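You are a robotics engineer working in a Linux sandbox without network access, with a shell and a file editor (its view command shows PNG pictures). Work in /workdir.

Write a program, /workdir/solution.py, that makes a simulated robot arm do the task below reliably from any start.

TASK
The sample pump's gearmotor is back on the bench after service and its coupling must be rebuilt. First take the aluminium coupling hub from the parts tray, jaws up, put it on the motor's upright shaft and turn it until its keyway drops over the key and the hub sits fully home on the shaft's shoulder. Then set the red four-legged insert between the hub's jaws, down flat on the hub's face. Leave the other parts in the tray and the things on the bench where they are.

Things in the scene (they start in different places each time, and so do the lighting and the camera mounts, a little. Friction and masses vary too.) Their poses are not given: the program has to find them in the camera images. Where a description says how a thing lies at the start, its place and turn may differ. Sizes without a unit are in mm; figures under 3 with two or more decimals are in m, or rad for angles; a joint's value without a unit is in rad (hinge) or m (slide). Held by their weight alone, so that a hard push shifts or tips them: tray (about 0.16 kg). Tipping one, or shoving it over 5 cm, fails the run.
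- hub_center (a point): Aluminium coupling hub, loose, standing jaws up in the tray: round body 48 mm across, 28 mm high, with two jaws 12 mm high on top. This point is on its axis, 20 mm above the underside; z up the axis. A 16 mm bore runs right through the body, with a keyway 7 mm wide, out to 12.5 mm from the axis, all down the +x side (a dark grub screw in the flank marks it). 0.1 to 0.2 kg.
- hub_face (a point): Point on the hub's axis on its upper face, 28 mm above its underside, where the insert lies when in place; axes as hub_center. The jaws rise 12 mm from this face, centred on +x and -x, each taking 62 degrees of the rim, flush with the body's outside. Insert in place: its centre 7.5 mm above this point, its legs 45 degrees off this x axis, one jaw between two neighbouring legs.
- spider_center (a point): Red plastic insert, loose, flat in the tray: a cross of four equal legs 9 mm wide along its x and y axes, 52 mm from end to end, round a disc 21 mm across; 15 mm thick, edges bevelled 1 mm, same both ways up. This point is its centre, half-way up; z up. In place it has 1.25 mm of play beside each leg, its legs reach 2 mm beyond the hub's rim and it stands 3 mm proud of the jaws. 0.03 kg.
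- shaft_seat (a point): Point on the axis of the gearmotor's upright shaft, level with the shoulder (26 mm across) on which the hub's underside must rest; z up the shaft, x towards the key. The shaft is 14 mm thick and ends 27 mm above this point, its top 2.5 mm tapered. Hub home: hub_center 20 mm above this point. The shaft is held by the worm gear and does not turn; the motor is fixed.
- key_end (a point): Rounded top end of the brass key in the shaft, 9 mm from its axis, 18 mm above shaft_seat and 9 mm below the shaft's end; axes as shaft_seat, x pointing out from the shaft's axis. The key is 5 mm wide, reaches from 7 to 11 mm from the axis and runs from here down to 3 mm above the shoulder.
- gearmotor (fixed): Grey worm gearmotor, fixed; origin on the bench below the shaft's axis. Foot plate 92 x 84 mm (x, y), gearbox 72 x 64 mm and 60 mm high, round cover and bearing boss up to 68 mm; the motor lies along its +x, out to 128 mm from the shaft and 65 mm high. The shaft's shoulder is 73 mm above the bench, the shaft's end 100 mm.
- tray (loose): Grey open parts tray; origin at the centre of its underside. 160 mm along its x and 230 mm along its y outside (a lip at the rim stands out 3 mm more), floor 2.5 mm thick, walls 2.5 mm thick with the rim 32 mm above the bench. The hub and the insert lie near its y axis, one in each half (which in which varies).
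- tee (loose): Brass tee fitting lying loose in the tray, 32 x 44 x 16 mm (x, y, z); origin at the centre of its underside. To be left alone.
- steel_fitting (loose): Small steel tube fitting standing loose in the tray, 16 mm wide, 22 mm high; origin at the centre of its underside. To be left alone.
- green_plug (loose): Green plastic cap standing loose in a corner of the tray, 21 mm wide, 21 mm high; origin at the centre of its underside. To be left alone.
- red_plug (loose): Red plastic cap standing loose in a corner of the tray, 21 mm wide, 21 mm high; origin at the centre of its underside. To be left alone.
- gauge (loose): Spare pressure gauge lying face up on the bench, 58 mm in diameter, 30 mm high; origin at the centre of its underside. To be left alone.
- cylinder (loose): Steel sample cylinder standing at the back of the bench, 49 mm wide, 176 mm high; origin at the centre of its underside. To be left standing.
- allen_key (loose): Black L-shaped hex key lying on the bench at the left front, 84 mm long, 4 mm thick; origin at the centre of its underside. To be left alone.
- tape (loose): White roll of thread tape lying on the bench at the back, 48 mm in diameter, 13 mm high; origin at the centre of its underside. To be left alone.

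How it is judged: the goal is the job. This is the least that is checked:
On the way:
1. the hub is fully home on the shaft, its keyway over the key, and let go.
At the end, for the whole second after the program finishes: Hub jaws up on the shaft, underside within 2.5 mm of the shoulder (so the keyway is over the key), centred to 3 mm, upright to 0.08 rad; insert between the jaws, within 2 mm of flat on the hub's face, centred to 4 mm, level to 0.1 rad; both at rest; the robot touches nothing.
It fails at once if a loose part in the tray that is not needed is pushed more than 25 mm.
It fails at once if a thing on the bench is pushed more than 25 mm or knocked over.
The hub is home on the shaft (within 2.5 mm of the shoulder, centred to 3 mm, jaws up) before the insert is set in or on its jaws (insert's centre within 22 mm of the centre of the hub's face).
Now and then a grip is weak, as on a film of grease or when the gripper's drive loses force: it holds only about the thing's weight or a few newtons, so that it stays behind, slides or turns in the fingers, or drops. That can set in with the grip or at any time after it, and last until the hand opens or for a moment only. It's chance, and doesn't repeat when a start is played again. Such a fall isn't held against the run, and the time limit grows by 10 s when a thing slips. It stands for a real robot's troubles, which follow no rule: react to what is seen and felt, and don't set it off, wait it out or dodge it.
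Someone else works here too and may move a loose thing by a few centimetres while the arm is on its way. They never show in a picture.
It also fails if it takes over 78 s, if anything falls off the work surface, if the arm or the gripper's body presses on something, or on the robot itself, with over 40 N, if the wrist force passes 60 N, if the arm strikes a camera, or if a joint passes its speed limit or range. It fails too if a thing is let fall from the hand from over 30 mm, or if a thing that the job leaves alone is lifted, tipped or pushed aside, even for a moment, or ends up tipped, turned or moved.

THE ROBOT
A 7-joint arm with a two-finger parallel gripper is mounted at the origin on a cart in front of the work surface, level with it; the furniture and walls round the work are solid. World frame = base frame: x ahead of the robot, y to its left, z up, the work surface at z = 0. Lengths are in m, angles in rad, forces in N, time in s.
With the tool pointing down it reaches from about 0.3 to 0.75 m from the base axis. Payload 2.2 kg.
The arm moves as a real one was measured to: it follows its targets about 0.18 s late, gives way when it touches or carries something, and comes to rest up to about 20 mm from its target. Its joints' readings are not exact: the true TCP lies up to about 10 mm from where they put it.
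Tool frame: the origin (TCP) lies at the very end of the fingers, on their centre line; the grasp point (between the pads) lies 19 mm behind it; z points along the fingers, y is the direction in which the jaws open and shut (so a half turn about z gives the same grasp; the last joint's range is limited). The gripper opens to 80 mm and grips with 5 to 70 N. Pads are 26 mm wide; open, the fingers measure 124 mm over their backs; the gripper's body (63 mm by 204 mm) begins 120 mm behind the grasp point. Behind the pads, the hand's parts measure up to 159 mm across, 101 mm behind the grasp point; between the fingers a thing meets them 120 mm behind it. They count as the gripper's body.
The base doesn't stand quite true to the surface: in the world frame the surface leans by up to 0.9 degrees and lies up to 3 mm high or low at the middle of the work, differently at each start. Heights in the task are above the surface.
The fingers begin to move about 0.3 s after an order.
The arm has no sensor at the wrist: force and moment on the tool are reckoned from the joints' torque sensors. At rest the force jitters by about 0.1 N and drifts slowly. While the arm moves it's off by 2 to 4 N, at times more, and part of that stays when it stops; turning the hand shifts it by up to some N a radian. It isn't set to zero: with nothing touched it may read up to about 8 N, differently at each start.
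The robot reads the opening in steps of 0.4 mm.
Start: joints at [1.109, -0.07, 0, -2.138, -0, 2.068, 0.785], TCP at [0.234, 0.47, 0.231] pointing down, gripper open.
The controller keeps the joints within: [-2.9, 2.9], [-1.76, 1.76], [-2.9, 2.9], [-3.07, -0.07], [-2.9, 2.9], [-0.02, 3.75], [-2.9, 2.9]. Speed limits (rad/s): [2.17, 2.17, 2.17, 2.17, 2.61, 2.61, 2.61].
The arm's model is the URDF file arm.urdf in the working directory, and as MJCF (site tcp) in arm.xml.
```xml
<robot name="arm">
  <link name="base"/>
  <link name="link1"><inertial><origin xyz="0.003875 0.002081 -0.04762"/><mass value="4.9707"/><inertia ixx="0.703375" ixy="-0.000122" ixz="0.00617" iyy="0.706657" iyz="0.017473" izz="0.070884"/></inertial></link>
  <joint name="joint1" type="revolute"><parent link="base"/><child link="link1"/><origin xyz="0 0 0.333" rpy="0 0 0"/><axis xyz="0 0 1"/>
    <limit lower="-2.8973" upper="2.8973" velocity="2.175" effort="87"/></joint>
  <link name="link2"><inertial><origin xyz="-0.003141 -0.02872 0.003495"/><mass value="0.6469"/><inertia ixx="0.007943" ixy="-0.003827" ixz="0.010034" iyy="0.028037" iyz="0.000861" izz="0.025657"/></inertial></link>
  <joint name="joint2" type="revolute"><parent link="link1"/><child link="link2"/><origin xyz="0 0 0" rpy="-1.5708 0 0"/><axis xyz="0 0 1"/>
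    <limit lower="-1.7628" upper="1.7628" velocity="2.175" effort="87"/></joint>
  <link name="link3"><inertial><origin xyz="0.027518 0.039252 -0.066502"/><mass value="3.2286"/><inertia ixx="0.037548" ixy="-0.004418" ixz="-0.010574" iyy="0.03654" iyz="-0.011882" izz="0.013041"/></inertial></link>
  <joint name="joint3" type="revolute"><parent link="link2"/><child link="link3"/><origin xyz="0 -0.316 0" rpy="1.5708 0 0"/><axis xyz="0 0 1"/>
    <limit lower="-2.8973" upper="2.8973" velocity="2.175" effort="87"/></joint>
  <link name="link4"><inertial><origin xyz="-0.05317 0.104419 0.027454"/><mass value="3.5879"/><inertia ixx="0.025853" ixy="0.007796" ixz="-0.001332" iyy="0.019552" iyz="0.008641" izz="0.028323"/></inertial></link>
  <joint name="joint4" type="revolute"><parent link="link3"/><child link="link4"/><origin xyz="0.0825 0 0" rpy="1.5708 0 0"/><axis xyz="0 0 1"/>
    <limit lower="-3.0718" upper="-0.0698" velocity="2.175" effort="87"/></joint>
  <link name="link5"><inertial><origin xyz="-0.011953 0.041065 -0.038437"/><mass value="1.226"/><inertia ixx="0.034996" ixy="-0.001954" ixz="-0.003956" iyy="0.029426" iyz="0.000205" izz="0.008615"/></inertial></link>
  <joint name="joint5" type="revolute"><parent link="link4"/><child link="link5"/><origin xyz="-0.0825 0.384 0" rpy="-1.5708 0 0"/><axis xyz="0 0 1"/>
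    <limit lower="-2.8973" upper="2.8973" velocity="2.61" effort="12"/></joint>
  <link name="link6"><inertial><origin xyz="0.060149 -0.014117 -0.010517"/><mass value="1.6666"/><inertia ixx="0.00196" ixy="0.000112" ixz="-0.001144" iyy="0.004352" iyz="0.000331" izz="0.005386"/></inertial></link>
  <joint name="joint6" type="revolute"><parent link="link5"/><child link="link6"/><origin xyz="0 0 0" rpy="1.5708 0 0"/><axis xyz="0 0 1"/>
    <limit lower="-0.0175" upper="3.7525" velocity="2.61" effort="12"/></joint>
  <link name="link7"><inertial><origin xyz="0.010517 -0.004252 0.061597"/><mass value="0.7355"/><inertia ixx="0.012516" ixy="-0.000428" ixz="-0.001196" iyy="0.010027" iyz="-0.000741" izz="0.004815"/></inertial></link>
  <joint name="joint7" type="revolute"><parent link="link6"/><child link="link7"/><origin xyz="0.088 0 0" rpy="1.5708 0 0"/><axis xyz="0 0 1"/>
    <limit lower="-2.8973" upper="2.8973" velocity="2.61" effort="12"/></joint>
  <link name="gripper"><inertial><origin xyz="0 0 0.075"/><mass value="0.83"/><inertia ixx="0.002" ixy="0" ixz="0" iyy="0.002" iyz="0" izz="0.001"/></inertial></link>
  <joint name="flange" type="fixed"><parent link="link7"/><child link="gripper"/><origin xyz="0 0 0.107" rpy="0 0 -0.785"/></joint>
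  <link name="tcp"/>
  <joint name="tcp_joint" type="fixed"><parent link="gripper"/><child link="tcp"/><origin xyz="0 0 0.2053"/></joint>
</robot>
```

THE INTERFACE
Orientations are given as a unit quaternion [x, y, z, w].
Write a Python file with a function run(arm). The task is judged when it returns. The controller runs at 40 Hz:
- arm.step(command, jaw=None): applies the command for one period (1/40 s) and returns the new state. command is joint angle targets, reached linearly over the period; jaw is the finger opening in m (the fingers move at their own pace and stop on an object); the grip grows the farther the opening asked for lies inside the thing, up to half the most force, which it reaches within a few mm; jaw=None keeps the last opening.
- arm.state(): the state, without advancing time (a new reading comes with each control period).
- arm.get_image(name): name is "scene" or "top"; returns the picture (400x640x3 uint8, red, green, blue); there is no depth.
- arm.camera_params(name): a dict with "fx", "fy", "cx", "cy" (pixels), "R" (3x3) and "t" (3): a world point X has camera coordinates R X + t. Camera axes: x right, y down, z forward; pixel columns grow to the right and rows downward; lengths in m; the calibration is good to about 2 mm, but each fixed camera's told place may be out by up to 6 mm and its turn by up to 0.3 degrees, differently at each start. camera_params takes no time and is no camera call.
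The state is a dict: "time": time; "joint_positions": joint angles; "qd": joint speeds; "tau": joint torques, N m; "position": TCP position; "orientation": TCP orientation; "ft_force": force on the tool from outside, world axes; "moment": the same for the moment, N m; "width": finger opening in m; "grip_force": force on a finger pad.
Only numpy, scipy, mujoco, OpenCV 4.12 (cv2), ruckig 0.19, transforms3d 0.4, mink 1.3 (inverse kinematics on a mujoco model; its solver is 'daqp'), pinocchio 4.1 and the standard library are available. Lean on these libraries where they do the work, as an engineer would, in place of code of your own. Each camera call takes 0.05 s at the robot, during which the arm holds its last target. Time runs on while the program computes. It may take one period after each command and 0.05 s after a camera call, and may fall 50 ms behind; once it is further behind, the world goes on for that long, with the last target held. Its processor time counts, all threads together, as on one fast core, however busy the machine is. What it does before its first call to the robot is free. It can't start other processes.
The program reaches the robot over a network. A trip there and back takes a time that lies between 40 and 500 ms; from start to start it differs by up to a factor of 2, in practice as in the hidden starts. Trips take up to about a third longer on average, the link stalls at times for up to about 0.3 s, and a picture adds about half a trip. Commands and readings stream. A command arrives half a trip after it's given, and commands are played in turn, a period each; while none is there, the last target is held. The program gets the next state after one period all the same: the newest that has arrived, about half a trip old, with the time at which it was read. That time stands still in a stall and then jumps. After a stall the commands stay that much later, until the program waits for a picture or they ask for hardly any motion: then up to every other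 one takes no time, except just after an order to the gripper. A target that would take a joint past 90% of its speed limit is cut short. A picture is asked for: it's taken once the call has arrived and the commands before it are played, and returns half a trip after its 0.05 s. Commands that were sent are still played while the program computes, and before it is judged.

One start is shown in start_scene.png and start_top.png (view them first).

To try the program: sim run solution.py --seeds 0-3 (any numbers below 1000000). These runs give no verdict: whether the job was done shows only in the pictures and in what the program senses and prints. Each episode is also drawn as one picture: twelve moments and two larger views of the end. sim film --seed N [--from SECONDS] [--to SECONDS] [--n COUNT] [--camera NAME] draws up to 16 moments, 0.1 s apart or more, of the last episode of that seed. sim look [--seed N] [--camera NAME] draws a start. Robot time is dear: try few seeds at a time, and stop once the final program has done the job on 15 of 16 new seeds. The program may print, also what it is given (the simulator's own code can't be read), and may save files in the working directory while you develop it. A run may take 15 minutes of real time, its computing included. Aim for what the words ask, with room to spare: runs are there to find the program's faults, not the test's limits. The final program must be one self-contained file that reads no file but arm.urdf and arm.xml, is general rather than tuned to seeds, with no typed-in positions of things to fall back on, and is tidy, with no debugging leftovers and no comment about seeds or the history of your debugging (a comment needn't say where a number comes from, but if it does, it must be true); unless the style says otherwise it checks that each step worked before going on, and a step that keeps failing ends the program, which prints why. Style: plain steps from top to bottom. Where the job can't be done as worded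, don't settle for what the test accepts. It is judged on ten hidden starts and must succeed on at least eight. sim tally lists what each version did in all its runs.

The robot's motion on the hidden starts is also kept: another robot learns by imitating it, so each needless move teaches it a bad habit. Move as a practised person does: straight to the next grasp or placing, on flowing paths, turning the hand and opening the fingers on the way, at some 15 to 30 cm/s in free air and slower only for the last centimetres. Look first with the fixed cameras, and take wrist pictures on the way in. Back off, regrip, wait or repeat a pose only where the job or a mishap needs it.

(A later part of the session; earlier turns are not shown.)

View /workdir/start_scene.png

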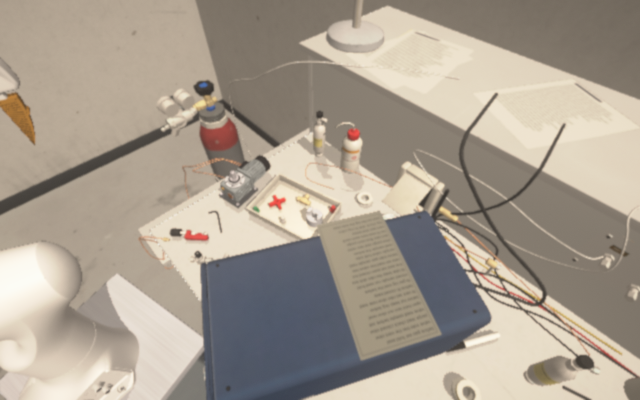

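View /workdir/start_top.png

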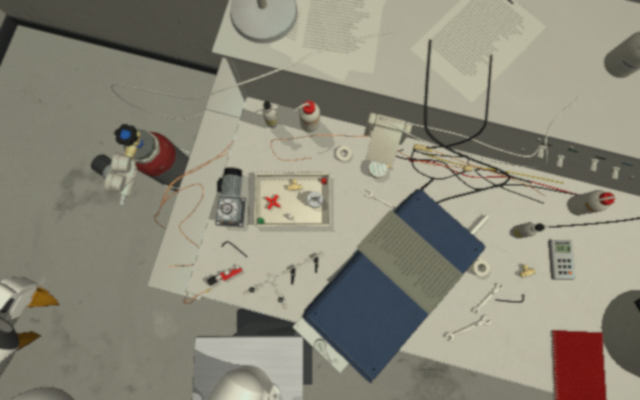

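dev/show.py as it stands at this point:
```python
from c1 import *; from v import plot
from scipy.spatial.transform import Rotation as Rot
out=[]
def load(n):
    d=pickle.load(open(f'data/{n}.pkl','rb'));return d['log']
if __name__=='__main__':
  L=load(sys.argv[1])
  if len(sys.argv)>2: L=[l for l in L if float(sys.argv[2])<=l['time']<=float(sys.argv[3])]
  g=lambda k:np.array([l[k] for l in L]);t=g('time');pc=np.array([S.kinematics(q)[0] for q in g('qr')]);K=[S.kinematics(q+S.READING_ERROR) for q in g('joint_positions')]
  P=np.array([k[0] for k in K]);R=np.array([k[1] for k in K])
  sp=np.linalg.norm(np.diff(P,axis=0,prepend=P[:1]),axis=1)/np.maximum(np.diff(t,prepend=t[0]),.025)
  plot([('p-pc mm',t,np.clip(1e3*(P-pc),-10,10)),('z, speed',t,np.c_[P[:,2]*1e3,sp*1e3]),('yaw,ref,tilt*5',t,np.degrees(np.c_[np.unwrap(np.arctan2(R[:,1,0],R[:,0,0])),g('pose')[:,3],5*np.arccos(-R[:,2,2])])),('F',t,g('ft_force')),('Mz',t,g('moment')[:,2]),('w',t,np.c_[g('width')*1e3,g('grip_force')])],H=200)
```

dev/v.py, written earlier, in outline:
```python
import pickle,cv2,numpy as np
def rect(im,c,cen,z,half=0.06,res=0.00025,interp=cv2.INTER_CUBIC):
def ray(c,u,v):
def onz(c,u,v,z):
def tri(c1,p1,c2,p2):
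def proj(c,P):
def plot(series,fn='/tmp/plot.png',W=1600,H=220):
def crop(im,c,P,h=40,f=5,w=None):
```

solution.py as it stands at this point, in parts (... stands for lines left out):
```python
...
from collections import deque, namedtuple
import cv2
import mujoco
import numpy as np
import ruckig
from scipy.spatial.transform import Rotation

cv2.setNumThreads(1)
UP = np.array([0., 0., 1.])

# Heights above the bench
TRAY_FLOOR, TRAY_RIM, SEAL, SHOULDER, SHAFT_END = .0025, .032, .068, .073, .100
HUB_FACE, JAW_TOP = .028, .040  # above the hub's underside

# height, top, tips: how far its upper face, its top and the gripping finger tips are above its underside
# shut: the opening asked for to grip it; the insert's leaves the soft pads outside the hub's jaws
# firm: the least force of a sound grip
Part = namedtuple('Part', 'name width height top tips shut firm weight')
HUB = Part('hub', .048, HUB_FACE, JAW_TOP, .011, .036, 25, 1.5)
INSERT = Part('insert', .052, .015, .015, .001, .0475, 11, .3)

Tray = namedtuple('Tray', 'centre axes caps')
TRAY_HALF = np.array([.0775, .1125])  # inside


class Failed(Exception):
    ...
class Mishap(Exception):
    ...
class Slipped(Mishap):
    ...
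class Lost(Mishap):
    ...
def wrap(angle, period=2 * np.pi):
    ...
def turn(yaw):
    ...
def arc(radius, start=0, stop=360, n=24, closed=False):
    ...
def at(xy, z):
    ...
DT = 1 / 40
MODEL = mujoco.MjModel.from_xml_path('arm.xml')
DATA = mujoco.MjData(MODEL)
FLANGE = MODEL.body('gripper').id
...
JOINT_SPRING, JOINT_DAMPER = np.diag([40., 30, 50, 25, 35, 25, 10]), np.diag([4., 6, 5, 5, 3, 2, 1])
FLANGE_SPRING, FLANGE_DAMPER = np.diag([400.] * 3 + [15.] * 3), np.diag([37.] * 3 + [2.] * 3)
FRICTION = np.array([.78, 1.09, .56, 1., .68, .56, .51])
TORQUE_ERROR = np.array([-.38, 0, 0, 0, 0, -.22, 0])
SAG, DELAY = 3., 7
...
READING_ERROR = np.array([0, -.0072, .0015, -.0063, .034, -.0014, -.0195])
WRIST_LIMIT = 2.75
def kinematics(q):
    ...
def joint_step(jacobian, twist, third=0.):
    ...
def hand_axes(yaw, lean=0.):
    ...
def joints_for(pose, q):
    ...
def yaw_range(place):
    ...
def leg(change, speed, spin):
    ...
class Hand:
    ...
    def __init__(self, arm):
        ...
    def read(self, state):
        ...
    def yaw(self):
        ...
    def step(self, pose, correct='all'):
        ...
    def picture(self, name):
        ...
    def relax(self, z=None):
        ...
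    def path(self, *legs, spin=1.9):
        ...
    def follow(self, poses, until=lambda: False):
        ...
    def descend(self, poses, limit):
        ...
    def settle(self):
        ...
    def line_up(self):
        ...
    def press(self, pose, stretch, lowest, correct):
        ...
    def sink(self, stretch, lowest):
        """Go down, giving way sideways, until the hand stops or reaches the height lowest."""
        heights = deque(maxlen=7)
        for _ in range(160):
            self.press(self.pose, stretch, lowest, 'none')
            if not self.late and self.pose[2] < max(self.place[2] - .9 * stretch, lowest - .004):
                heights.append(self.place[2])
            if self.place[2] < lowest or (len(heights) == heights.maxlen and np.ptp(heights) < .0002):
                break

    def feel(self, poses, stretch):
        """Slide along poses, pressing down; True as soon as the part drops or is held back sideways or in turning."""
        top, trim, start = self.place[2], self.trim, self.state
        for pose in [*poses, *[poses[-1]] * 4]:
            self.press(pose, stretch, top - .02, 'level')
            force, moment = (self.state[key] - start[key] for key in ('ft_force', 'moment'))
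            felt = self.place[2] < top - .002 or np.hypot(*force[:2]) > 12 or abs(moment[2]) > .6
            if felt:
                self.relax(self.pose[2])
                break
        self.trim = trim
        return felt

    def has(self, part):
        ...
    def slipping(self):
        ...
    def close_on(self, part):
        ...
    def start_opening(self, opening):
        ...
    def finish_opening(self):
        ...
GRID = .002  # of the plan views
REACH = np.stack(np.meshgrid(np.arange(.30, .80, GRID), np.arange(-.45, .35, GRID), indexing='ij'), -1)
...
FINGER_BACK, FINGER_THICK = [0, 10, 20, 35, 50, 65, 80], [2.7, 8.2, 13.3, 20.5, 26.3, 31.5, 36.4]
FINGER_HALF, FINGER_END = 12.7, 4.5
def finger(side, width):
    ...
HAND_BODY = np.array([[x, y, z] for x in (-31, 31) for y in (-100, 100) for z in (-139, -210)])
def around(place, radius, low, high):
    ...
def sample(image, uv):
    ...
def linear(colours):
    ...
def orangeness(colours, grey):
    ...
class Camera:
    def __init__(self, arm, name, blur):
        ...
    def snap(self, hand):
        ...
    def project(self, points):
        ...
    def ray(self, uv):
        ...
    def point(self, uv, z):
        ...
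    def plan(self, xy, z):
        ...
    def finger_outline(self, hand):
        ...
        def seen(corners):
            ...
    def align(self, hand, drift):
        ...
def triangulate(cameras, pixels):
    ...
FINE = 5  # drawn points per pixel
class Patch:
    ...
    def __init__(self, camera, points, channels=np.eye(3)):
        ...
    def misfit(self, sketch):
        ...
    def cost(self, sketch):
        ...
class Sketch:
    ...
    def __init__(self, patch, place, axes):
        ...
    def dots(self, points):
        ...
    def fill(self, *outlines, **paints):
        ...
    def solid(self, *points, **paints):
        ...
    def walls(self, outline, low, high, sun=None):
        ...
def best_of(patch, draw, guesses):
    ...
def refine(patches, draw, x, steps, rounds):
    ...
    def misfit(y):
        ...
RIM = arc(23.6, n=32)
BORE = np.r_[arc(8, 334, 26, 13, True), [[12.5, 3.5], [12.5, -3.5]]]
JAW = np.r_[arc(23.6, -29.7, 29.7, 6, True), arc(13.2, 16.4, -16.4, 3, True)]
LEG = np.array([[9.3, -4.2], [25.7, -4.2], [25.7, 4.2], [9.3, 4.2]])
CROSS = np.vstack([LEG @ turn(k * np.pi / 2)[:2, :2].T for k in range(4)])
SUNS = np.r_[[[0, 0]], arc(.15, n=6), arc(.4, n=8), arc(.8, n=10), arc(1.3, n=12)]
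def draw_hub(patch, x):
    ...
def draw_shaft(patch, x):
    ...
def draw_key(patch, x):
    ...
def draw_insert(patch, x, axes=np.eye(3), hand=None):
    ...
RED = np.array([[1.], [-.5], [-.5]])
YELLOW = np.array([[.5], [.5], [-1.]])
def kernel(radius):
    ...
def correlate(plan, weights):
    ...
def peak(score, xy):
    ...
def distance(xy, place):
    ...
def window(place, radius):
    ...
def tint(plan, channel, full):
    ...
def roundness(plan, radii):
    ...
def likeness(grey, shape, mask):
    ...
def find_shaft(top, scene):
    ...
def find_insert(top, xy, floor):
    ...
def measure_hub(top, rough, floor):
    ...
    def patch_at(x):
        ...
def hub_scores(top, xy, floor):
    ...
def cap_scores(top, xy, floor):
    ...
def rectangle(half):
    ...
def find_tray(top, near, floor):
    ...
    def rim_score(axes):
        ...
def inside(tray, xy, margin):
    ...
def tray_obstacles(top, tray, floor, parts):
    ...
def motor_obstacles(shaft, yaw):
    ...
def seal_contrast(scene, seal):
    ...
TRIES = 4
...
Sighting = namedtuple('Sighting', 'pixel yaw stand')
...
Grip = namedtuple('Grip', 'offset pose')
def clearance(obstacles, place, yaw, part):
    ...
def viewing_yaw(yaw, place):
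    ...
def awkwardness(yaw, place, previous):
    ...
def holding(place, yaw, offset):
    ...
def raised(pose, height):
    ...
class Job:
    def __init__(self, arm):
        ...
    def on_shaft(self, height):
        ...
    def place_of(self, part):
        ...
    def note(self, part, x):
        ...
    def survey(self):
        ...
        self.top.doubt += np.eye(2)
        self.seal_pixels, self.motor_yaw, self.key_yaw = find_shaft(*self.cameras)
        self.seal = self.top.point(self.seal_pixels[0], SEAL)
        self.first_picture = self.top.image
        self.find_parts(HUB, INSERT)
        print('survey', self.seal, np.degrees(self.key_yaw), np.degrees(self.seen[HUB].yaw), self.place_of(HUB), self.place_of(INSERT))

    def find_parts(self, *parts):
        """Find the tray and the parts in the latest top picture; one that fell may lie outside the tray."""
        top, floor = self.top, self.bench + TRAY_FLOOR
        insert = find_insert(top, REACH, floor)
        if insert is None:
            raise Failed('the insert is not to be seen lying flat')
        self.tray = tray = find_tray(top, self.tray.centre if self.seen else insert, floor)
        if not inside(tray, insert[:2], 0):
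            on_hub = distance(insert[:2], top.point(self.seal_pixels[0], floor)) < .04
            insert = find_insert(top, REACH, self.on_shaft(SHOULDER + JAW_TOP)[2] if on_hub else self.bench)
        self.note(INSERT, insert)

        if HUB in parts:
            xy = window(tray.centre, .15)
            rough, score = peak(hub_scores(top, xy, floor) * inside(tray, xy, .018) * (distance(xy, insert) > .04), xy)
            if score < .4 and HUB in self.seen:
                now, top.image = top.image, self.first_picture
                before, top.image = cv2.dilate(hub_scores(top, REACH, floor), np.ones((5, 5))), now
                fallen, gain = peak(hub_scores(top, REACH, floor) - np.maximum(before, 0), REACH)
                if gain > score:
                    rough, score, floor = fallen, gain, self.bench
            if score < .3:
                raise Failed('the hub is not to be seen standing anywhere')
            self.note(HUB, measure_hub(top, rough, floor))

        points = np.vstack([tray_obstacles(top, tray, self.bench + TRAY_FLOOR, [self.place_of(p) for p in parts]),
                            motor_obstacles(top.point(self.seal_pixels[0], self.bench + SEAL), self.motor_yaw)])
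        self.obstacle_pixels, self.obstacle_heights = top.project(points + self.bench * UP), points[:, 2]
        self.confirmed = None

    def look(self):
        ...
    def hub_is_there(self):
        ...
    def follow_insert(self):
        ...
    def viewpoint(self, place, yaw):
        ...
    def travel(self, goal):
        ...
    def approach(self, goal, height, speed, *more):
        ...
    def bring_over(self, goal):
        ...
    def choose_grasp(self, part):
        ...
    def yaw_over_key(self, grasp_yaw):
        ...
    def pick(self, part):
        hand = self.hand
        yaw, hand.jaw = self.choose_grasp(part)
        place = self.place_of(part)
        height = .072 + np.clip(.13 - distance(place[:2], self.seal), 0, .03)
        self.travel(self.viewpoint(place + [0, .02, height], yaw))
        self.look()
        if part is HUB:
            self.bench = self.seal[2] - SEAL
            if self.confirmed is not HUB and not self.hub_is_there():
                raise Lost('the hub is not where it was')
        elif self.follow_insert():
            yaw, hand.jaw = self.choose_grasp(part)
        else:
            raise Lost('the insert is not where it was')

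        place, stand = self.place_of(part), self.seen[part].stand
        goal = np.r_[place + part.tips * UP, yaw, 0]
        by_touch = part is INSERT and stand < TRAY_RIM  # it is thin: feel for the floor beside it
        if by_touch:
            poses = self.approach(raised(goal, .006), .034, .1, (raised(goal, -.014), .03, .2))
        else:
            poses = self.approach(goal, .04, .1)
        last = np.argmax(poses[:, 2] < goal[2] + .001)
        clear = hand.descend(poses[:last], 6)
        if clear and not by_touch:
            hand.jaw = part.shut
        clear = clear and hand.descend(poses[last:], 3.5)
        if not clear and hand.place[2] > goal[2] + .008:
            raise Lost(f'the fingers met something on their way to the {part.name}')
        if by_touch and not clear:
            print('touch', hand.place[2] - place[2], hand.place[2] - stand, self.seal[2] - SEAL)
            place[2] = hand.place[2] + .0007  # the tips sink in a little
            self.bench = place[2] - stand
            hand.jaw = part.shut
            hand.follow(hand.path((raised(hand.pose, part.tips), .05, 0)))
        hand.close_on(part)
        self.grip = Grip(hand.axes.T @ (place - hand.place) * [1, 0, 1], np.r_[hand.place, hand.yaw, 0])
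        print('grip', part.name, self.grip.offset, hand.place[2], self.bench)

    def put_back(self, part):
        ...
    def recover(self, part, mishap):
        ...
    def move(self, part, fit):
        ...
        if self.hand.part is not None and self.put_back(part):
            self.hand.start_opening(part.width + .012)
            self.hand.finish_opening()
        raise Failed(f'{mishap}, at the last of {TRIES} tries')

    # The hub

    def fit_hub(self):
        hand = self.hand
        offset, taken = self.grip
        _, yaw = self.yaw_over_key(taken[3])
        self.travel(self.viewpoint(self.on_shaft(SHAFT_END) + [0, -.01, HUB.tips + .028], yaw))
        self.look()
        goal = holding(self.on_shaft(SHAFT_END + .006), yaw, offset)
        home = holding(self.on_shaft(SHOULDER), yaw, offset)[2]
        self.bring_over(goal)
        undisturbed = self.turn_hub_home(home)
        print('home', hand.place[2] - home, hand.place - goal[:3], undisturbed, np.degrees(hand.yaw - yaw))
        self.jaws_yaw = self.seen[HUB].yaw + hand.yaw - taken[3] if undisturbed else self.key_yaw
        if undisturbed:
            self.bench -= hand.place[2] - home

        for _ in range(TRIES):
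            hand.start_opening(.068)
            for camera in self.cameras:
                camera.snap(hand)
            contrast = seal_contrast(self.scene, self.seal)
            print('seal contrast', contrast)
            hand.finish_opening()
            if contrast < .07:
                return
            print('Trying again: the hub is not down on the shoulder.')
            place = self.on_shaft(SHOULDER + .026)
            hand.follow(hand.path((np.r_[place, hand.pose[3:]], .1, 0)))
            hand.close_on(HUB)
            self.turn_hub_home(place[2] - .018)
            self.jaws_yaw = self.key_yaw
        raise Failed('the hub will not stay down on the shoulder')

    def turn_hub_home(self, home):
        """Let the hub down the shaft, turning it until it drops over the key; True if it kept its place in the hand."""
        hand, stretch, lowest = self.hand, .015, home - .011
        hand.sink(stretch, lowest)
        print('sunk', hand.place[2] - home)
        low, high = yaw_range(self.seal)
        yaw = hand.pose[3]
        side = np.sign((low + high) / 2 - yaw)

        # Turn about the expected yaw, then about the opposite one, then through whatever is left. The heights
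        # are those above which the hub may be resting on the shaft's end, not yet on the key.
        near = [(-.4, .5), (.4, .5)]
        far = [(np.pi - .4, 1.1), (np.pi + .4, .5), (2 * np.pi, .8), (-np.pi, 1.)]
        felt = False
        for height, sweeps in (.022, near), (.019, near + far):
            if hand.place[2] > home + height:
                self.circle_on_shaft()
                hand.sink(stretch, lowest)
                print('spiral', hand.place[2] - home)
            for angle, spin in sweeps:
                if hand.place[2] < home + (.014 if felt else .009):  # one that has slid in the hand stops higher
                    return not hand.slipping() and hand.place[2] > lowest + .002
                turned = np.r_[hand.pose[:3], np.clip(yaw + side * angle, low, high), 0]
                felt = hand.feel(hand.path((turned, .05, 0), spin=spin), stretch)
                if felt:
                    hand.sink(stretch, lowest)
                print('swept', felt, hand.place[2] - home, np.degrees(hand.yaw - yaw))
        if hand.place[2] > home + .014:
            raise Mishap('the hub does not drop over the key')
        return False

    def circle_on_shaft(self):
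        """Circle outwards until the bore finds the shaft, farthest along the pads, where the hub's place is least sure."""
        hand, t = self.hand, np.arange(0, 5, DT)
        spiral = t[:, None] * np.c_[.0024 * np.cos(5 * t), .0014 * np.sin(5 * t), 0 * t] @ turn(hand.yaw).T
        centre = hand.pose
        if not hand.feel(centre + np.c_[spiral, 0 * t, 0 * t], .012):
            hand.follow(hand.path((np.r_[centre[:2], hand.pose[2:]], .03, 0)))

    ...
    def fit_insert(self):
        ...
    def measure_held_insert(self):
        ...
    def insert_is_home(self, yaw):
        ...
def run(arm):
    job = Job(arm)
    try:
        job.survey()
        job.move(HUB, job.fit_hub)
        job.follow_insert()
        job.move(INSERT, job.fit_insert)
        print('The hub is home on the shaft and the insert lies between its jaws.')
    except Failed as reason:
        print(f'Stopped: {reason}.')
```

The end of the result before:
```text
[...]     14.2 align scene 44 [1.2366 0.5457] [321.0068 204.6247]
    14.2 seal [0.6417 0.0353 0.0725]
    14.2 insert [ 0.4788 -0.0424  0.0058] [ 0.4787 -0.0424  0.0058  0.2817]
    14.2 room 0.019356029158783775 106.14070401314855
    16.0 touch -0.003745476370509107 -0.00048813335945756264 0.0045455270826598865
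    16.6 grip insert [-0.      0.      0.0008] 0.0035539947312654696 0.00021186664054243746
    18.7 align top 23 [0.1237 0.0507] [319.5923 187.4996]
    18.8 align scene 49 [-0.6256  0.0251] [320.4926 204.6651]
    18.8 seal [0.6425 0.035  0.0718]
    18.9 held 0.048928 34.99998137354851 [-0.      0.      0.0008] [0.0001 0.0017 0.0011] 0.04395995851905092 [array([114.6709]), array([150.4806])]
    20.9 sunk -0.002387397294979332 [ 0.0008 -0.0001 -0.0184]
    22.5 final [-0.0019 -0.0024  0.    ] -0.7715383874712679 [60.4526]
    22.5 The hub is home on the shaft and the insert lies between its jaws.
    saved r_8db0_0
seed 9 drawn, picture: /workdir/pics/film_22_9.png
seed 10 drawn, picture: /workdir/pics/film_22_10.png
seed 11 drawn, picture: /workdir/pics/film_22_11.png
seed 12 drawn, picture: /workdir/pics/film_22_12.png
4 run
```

```bash
cd /workdir/dev && python show.py r_30af_0 5 25; python - <<'E'
from v import *
d=pickle.load(open('../data/r_30af_0.pkl','rb'))
T=[]
for p in d['pics']:
    t=p['st']['time']
    if t<.4 or 11.3<t<15 or t>26:
        im=crop(p['im'],d['cam'][p['name']],[.663,.016,.085],26,7);im=(255*(im/255)**.7).astype('u1');cv2.putText(im,'%.1f'%t,(5,20),0,.6,(0,0,255));T.append(im)
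grid(T,4)
E
```

View /tmp/a.png

View /tmp/plot.png

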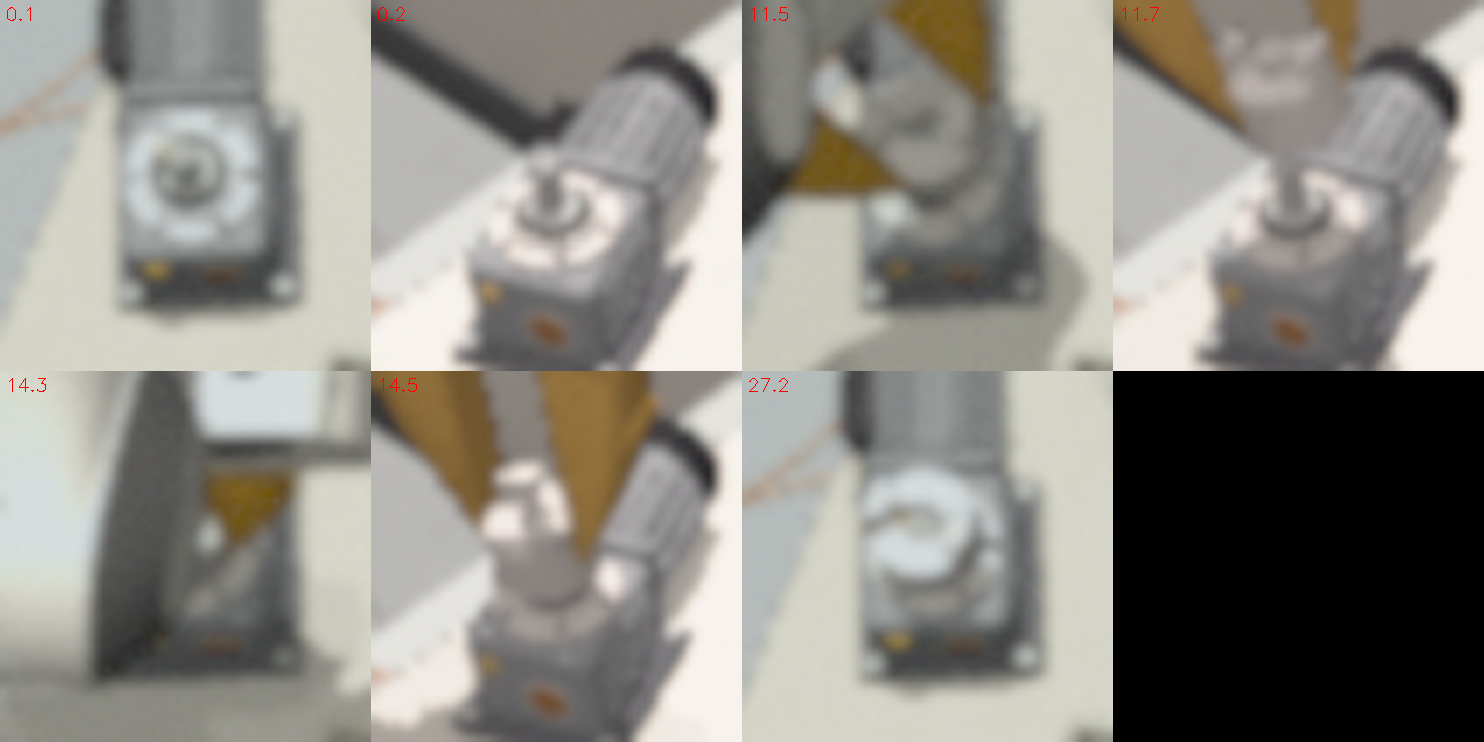

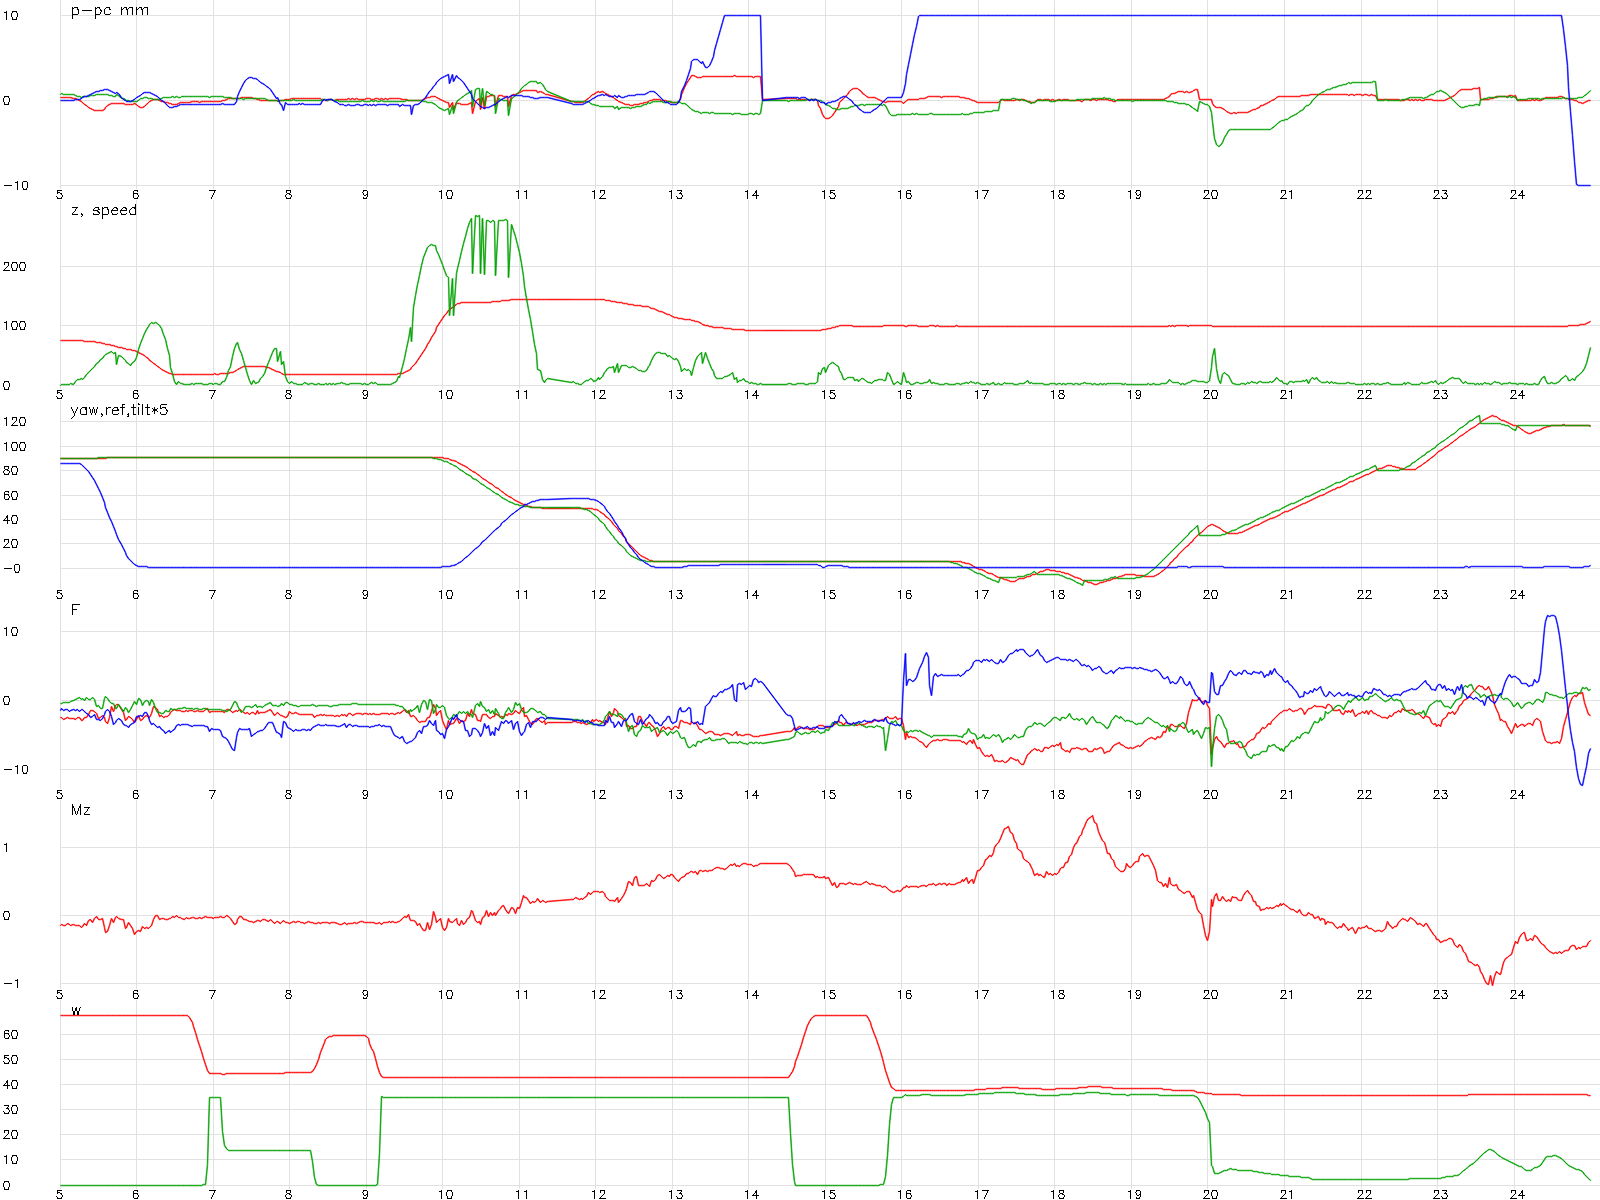

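```bash
cd /workdir && python - <<'E'
s=open('solution.py').read()
def rep(a,b,n=1):
    global s
    assert s.count(a)==n,(s.count(a),a)
    s=s.replace(a,b)
rep("JAW_TOP, .011, .036","JAW_TOP, .010, .036")
rep("TRAY_FLOOR, TRAY_RIM, SEAL, SHOULDER, SHAFT_END = .0025, .032, .068, .073, .100","TRAY_FLOOR, TRAY_RIM, SEAL, SHOULDER, KEY_END, SHAFT_END = .0025, .032, .068, .073, .091, .100")
rep("self.bench = self.seal[2] - SEAL","self.bench = (self.seal[2] - SEAL) / 2  # the bench leans, so the shaft's height is only a hint")
rep('''        """Go down, giving way sideways, until the hand stops or reaches the height lowest."""
        heights = deque(maxlen=7)
        for _ in range(160):
            self.press(self.pose, stretch, lowest, 'none')
''','''        """Go down, giving way sideways and in turning, until the hand stops or reaches the height lowest."""
        heights = deque(maxlen=7)
        for _ in range(160):
            twist = self.state['moment'][2] - free
            give = .15 * DT * (twist - np.clip(twist, -.12, .12))
            self.press(self.pose + [0, 0, 0, give, 0], stretch, lowest, 'none')
'''.replace("heights = deque(maxlen=7)","heights, free = deque(maxlen=7), self.free_twist"))
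rep('''        top, trim, start = self.place[2], self.trim, self.state
''','''        top, trim, start = self.place[2], self.trim, self.state
''')
rep("heights, free = deque(maxlen=7), self.free_twist","heights, free = deque(maxlen=7), self.state['moment'][2]")
a=s.index("    def fit_hub(");b=s.index("    def circle_on_shaft")
s=s[:a]+'''    def fit_hub(self):
        hand, (offset, taken) = self.hand, self.grip
        if self.seen[HUB].stand < SHOULDER:
            _, yaw = self.yaw_over_key(taken[3])
            self.travel(self.viewpoint(self.on_shaft(SHAFT_END) + [0, -.01, HUB.tips + .028], yaw))
            self.look()
            self.bring_over(holding(self.on_shaft(SHAFT_END + .006), yaw, offset))
            home = holding(self.on_shaft(SHOULDER), yaw, offset)[2]
        else:
            home = hand.place[2] - (KEY_END - SHOULDER)
        goal = hand.pose
        locked = self.turn_hub_home(home)
        print('home', hand.place[2] - home, hand.place - goal[:3], locked, np.degrees(hand.yaw - goal[3]))
        slid = locked or hand.slipping() or self.seen[HUB].stand > SHOULDER
        self.jaws_yaw = self.key_yaw if slid else self.seen[HUB].yaw + hand.yaw - taken[3]

        hand.start_opening(.068)
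        self.top.snap(hand)
        self.follow_insert()
        hand.finish_opening()
        self.scene.snap(hand)
        print('seal contrast', seal_contrast(self.scene, self.seal))
        if seal_contrast(self.scene, self.seal) > (.14 if locked else .07):
            raise Mishap('the hub is not down on the shoulder')

    def turn_hub_home(self, home):
        """Let the hub down the shaft and turn it until it drops over the key, bringing the hand to the height home.

        Returns True if the hand stays higher but the key locks the hub both ways: it has slid in the fingers."""
        hand, stretch, lowest = self.hand, .015, home - .01
        hand.sink(stretch, lowest)
        print('sunk', hand.place[2] - home)
        low, high = yaw_range(self.seal)
        yaw = hand.pose[3]
        side = np.sign((low + high) / 2 - yaw)

        # Turn about the expected yaw, then about the opposite one, then through whatever is left. The heights
        # are those above which the hub may be resting on the shaft's end, not yet on the key.
        near = [(-.4, .5), (.4, .5)]
        far = [(np.pi - .4, 1.1), (np.pi + .4, .5), (2 * np.pi, .8), (-np.pi, 1.)]
        for height, sweeps in (.022, near), (.019, far):
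            if hand.place[2] > home + height:
                self.circle_on_shaft()
                hand.sink(stretch, lowest)
                print('spiral', hand.place[2] - home)
                sweeps = near + far if sweeps is far else near
            for angle, spin in sweeps:
                if hand.place[2] < home + .009:
                    return False
                target = np.clip(yaw + side * angle, low, high)
                way = np.sign(target - hand.pose[3])
                if self.turn_to(target, spin, stretch):
                    hand.sink(stretch, lowest)
                    if hand.place[2] > home + .009 and self.turn_to(hand.pose[3] - .4 * way, .5, stretch):
                        hand.sink(stretch, lowest)
                        return hand.place[2] > home + .009
                print('swept', hand.place[2] - home, np.degrees(hand.yaw - yaw))
        if hand.place[2] > home + .009:
            raise Mishap('the hub does not drop over the key')
        return False

    def turn_to(self, yaw, spin, stretch):
        hand = self.hand
        return hand.feel(hand.path((np.r_[hand.pose[:3], yaw, 0], .05, 0), spin=spin), stretch)

'''+s[b:]
rep("        job.follow_insert()\n","")
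open('solution.py','w').write(s)
E
grep -n "def find_parts" -A32 solution.py
```

```text
910:    def find_parts(self, *parts):
911-        """Find the tray and the parts in the latest top picture; one that fell may lie outside the tray."""
912-        top, floor = self.top, self.bench + TRAY_FLOOR
913-        insert = find_insert(top, REACH, floor)
914-        if insert is None:
915-            raise Failed('the insert is not to be seen lying flat')
916-        self.tray = tray = find_tray(top, self.tray.centre if self.seen else insert, floor)
917-        if not inside(tray, insert[:2], 0):
918-            on_hub = distance(insert[:2], top.point(self.seal_pixels[0], floor)) < .04
919-            insert = find_insert(top, REACH, self.on_shaft(SHOULDER + JAW_TOP)[2] if on_hub else self.bench)
920-        self.note(INSERT, insert)
921-
922-        if HUB in parts:
923-            xy = window(tray.centre, .15)
924-            rough, score = peak(hub_scores(top, xy, floor) * inside(tray, xy, .018) * (distance(xy, insert) > .04), xy)
925-            if score < .4 and HUB in self.seen:
926-                now, top.image = top.image, self.first_picture
927-                before, top.image = cv2.dilate(hub_scores(top, REACH, floor), np.ones((5, 5))), now
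928-                fallen, gain = peak(hub_scores(top, REACH, floor) - np.maximum(before, 0), REACH)
929-                if gain > score:
930-                    rough, score, floor = fallen, gain, self.bench
931-            if score < .3:
932-                raise Failed('the hub is not to be seen standing anywhere')
933-            self.note(HUB, measure_hub(top, rough, floor))
934-
935-        points = np.vstack([tray_obstacles(top, tray, self.bench + TRAY_FLOOR, [self.place_of(p) for p in parts]),
936-                            motor_obstacles(top.point(self.seal_pixels[0], self.bench + SEAL), self.motor_yaw)])
937-        self.obstacle_pixels, self.obstacle_heights = top.project(points + self.bench * UP), points[:, 2]
938-        self.confirmed = None
939-
940-    def look(self):
941-        """With the hand at rest, take both pictures and bring the cameras into line with the arm."""
942-        self.hand.settle()
```

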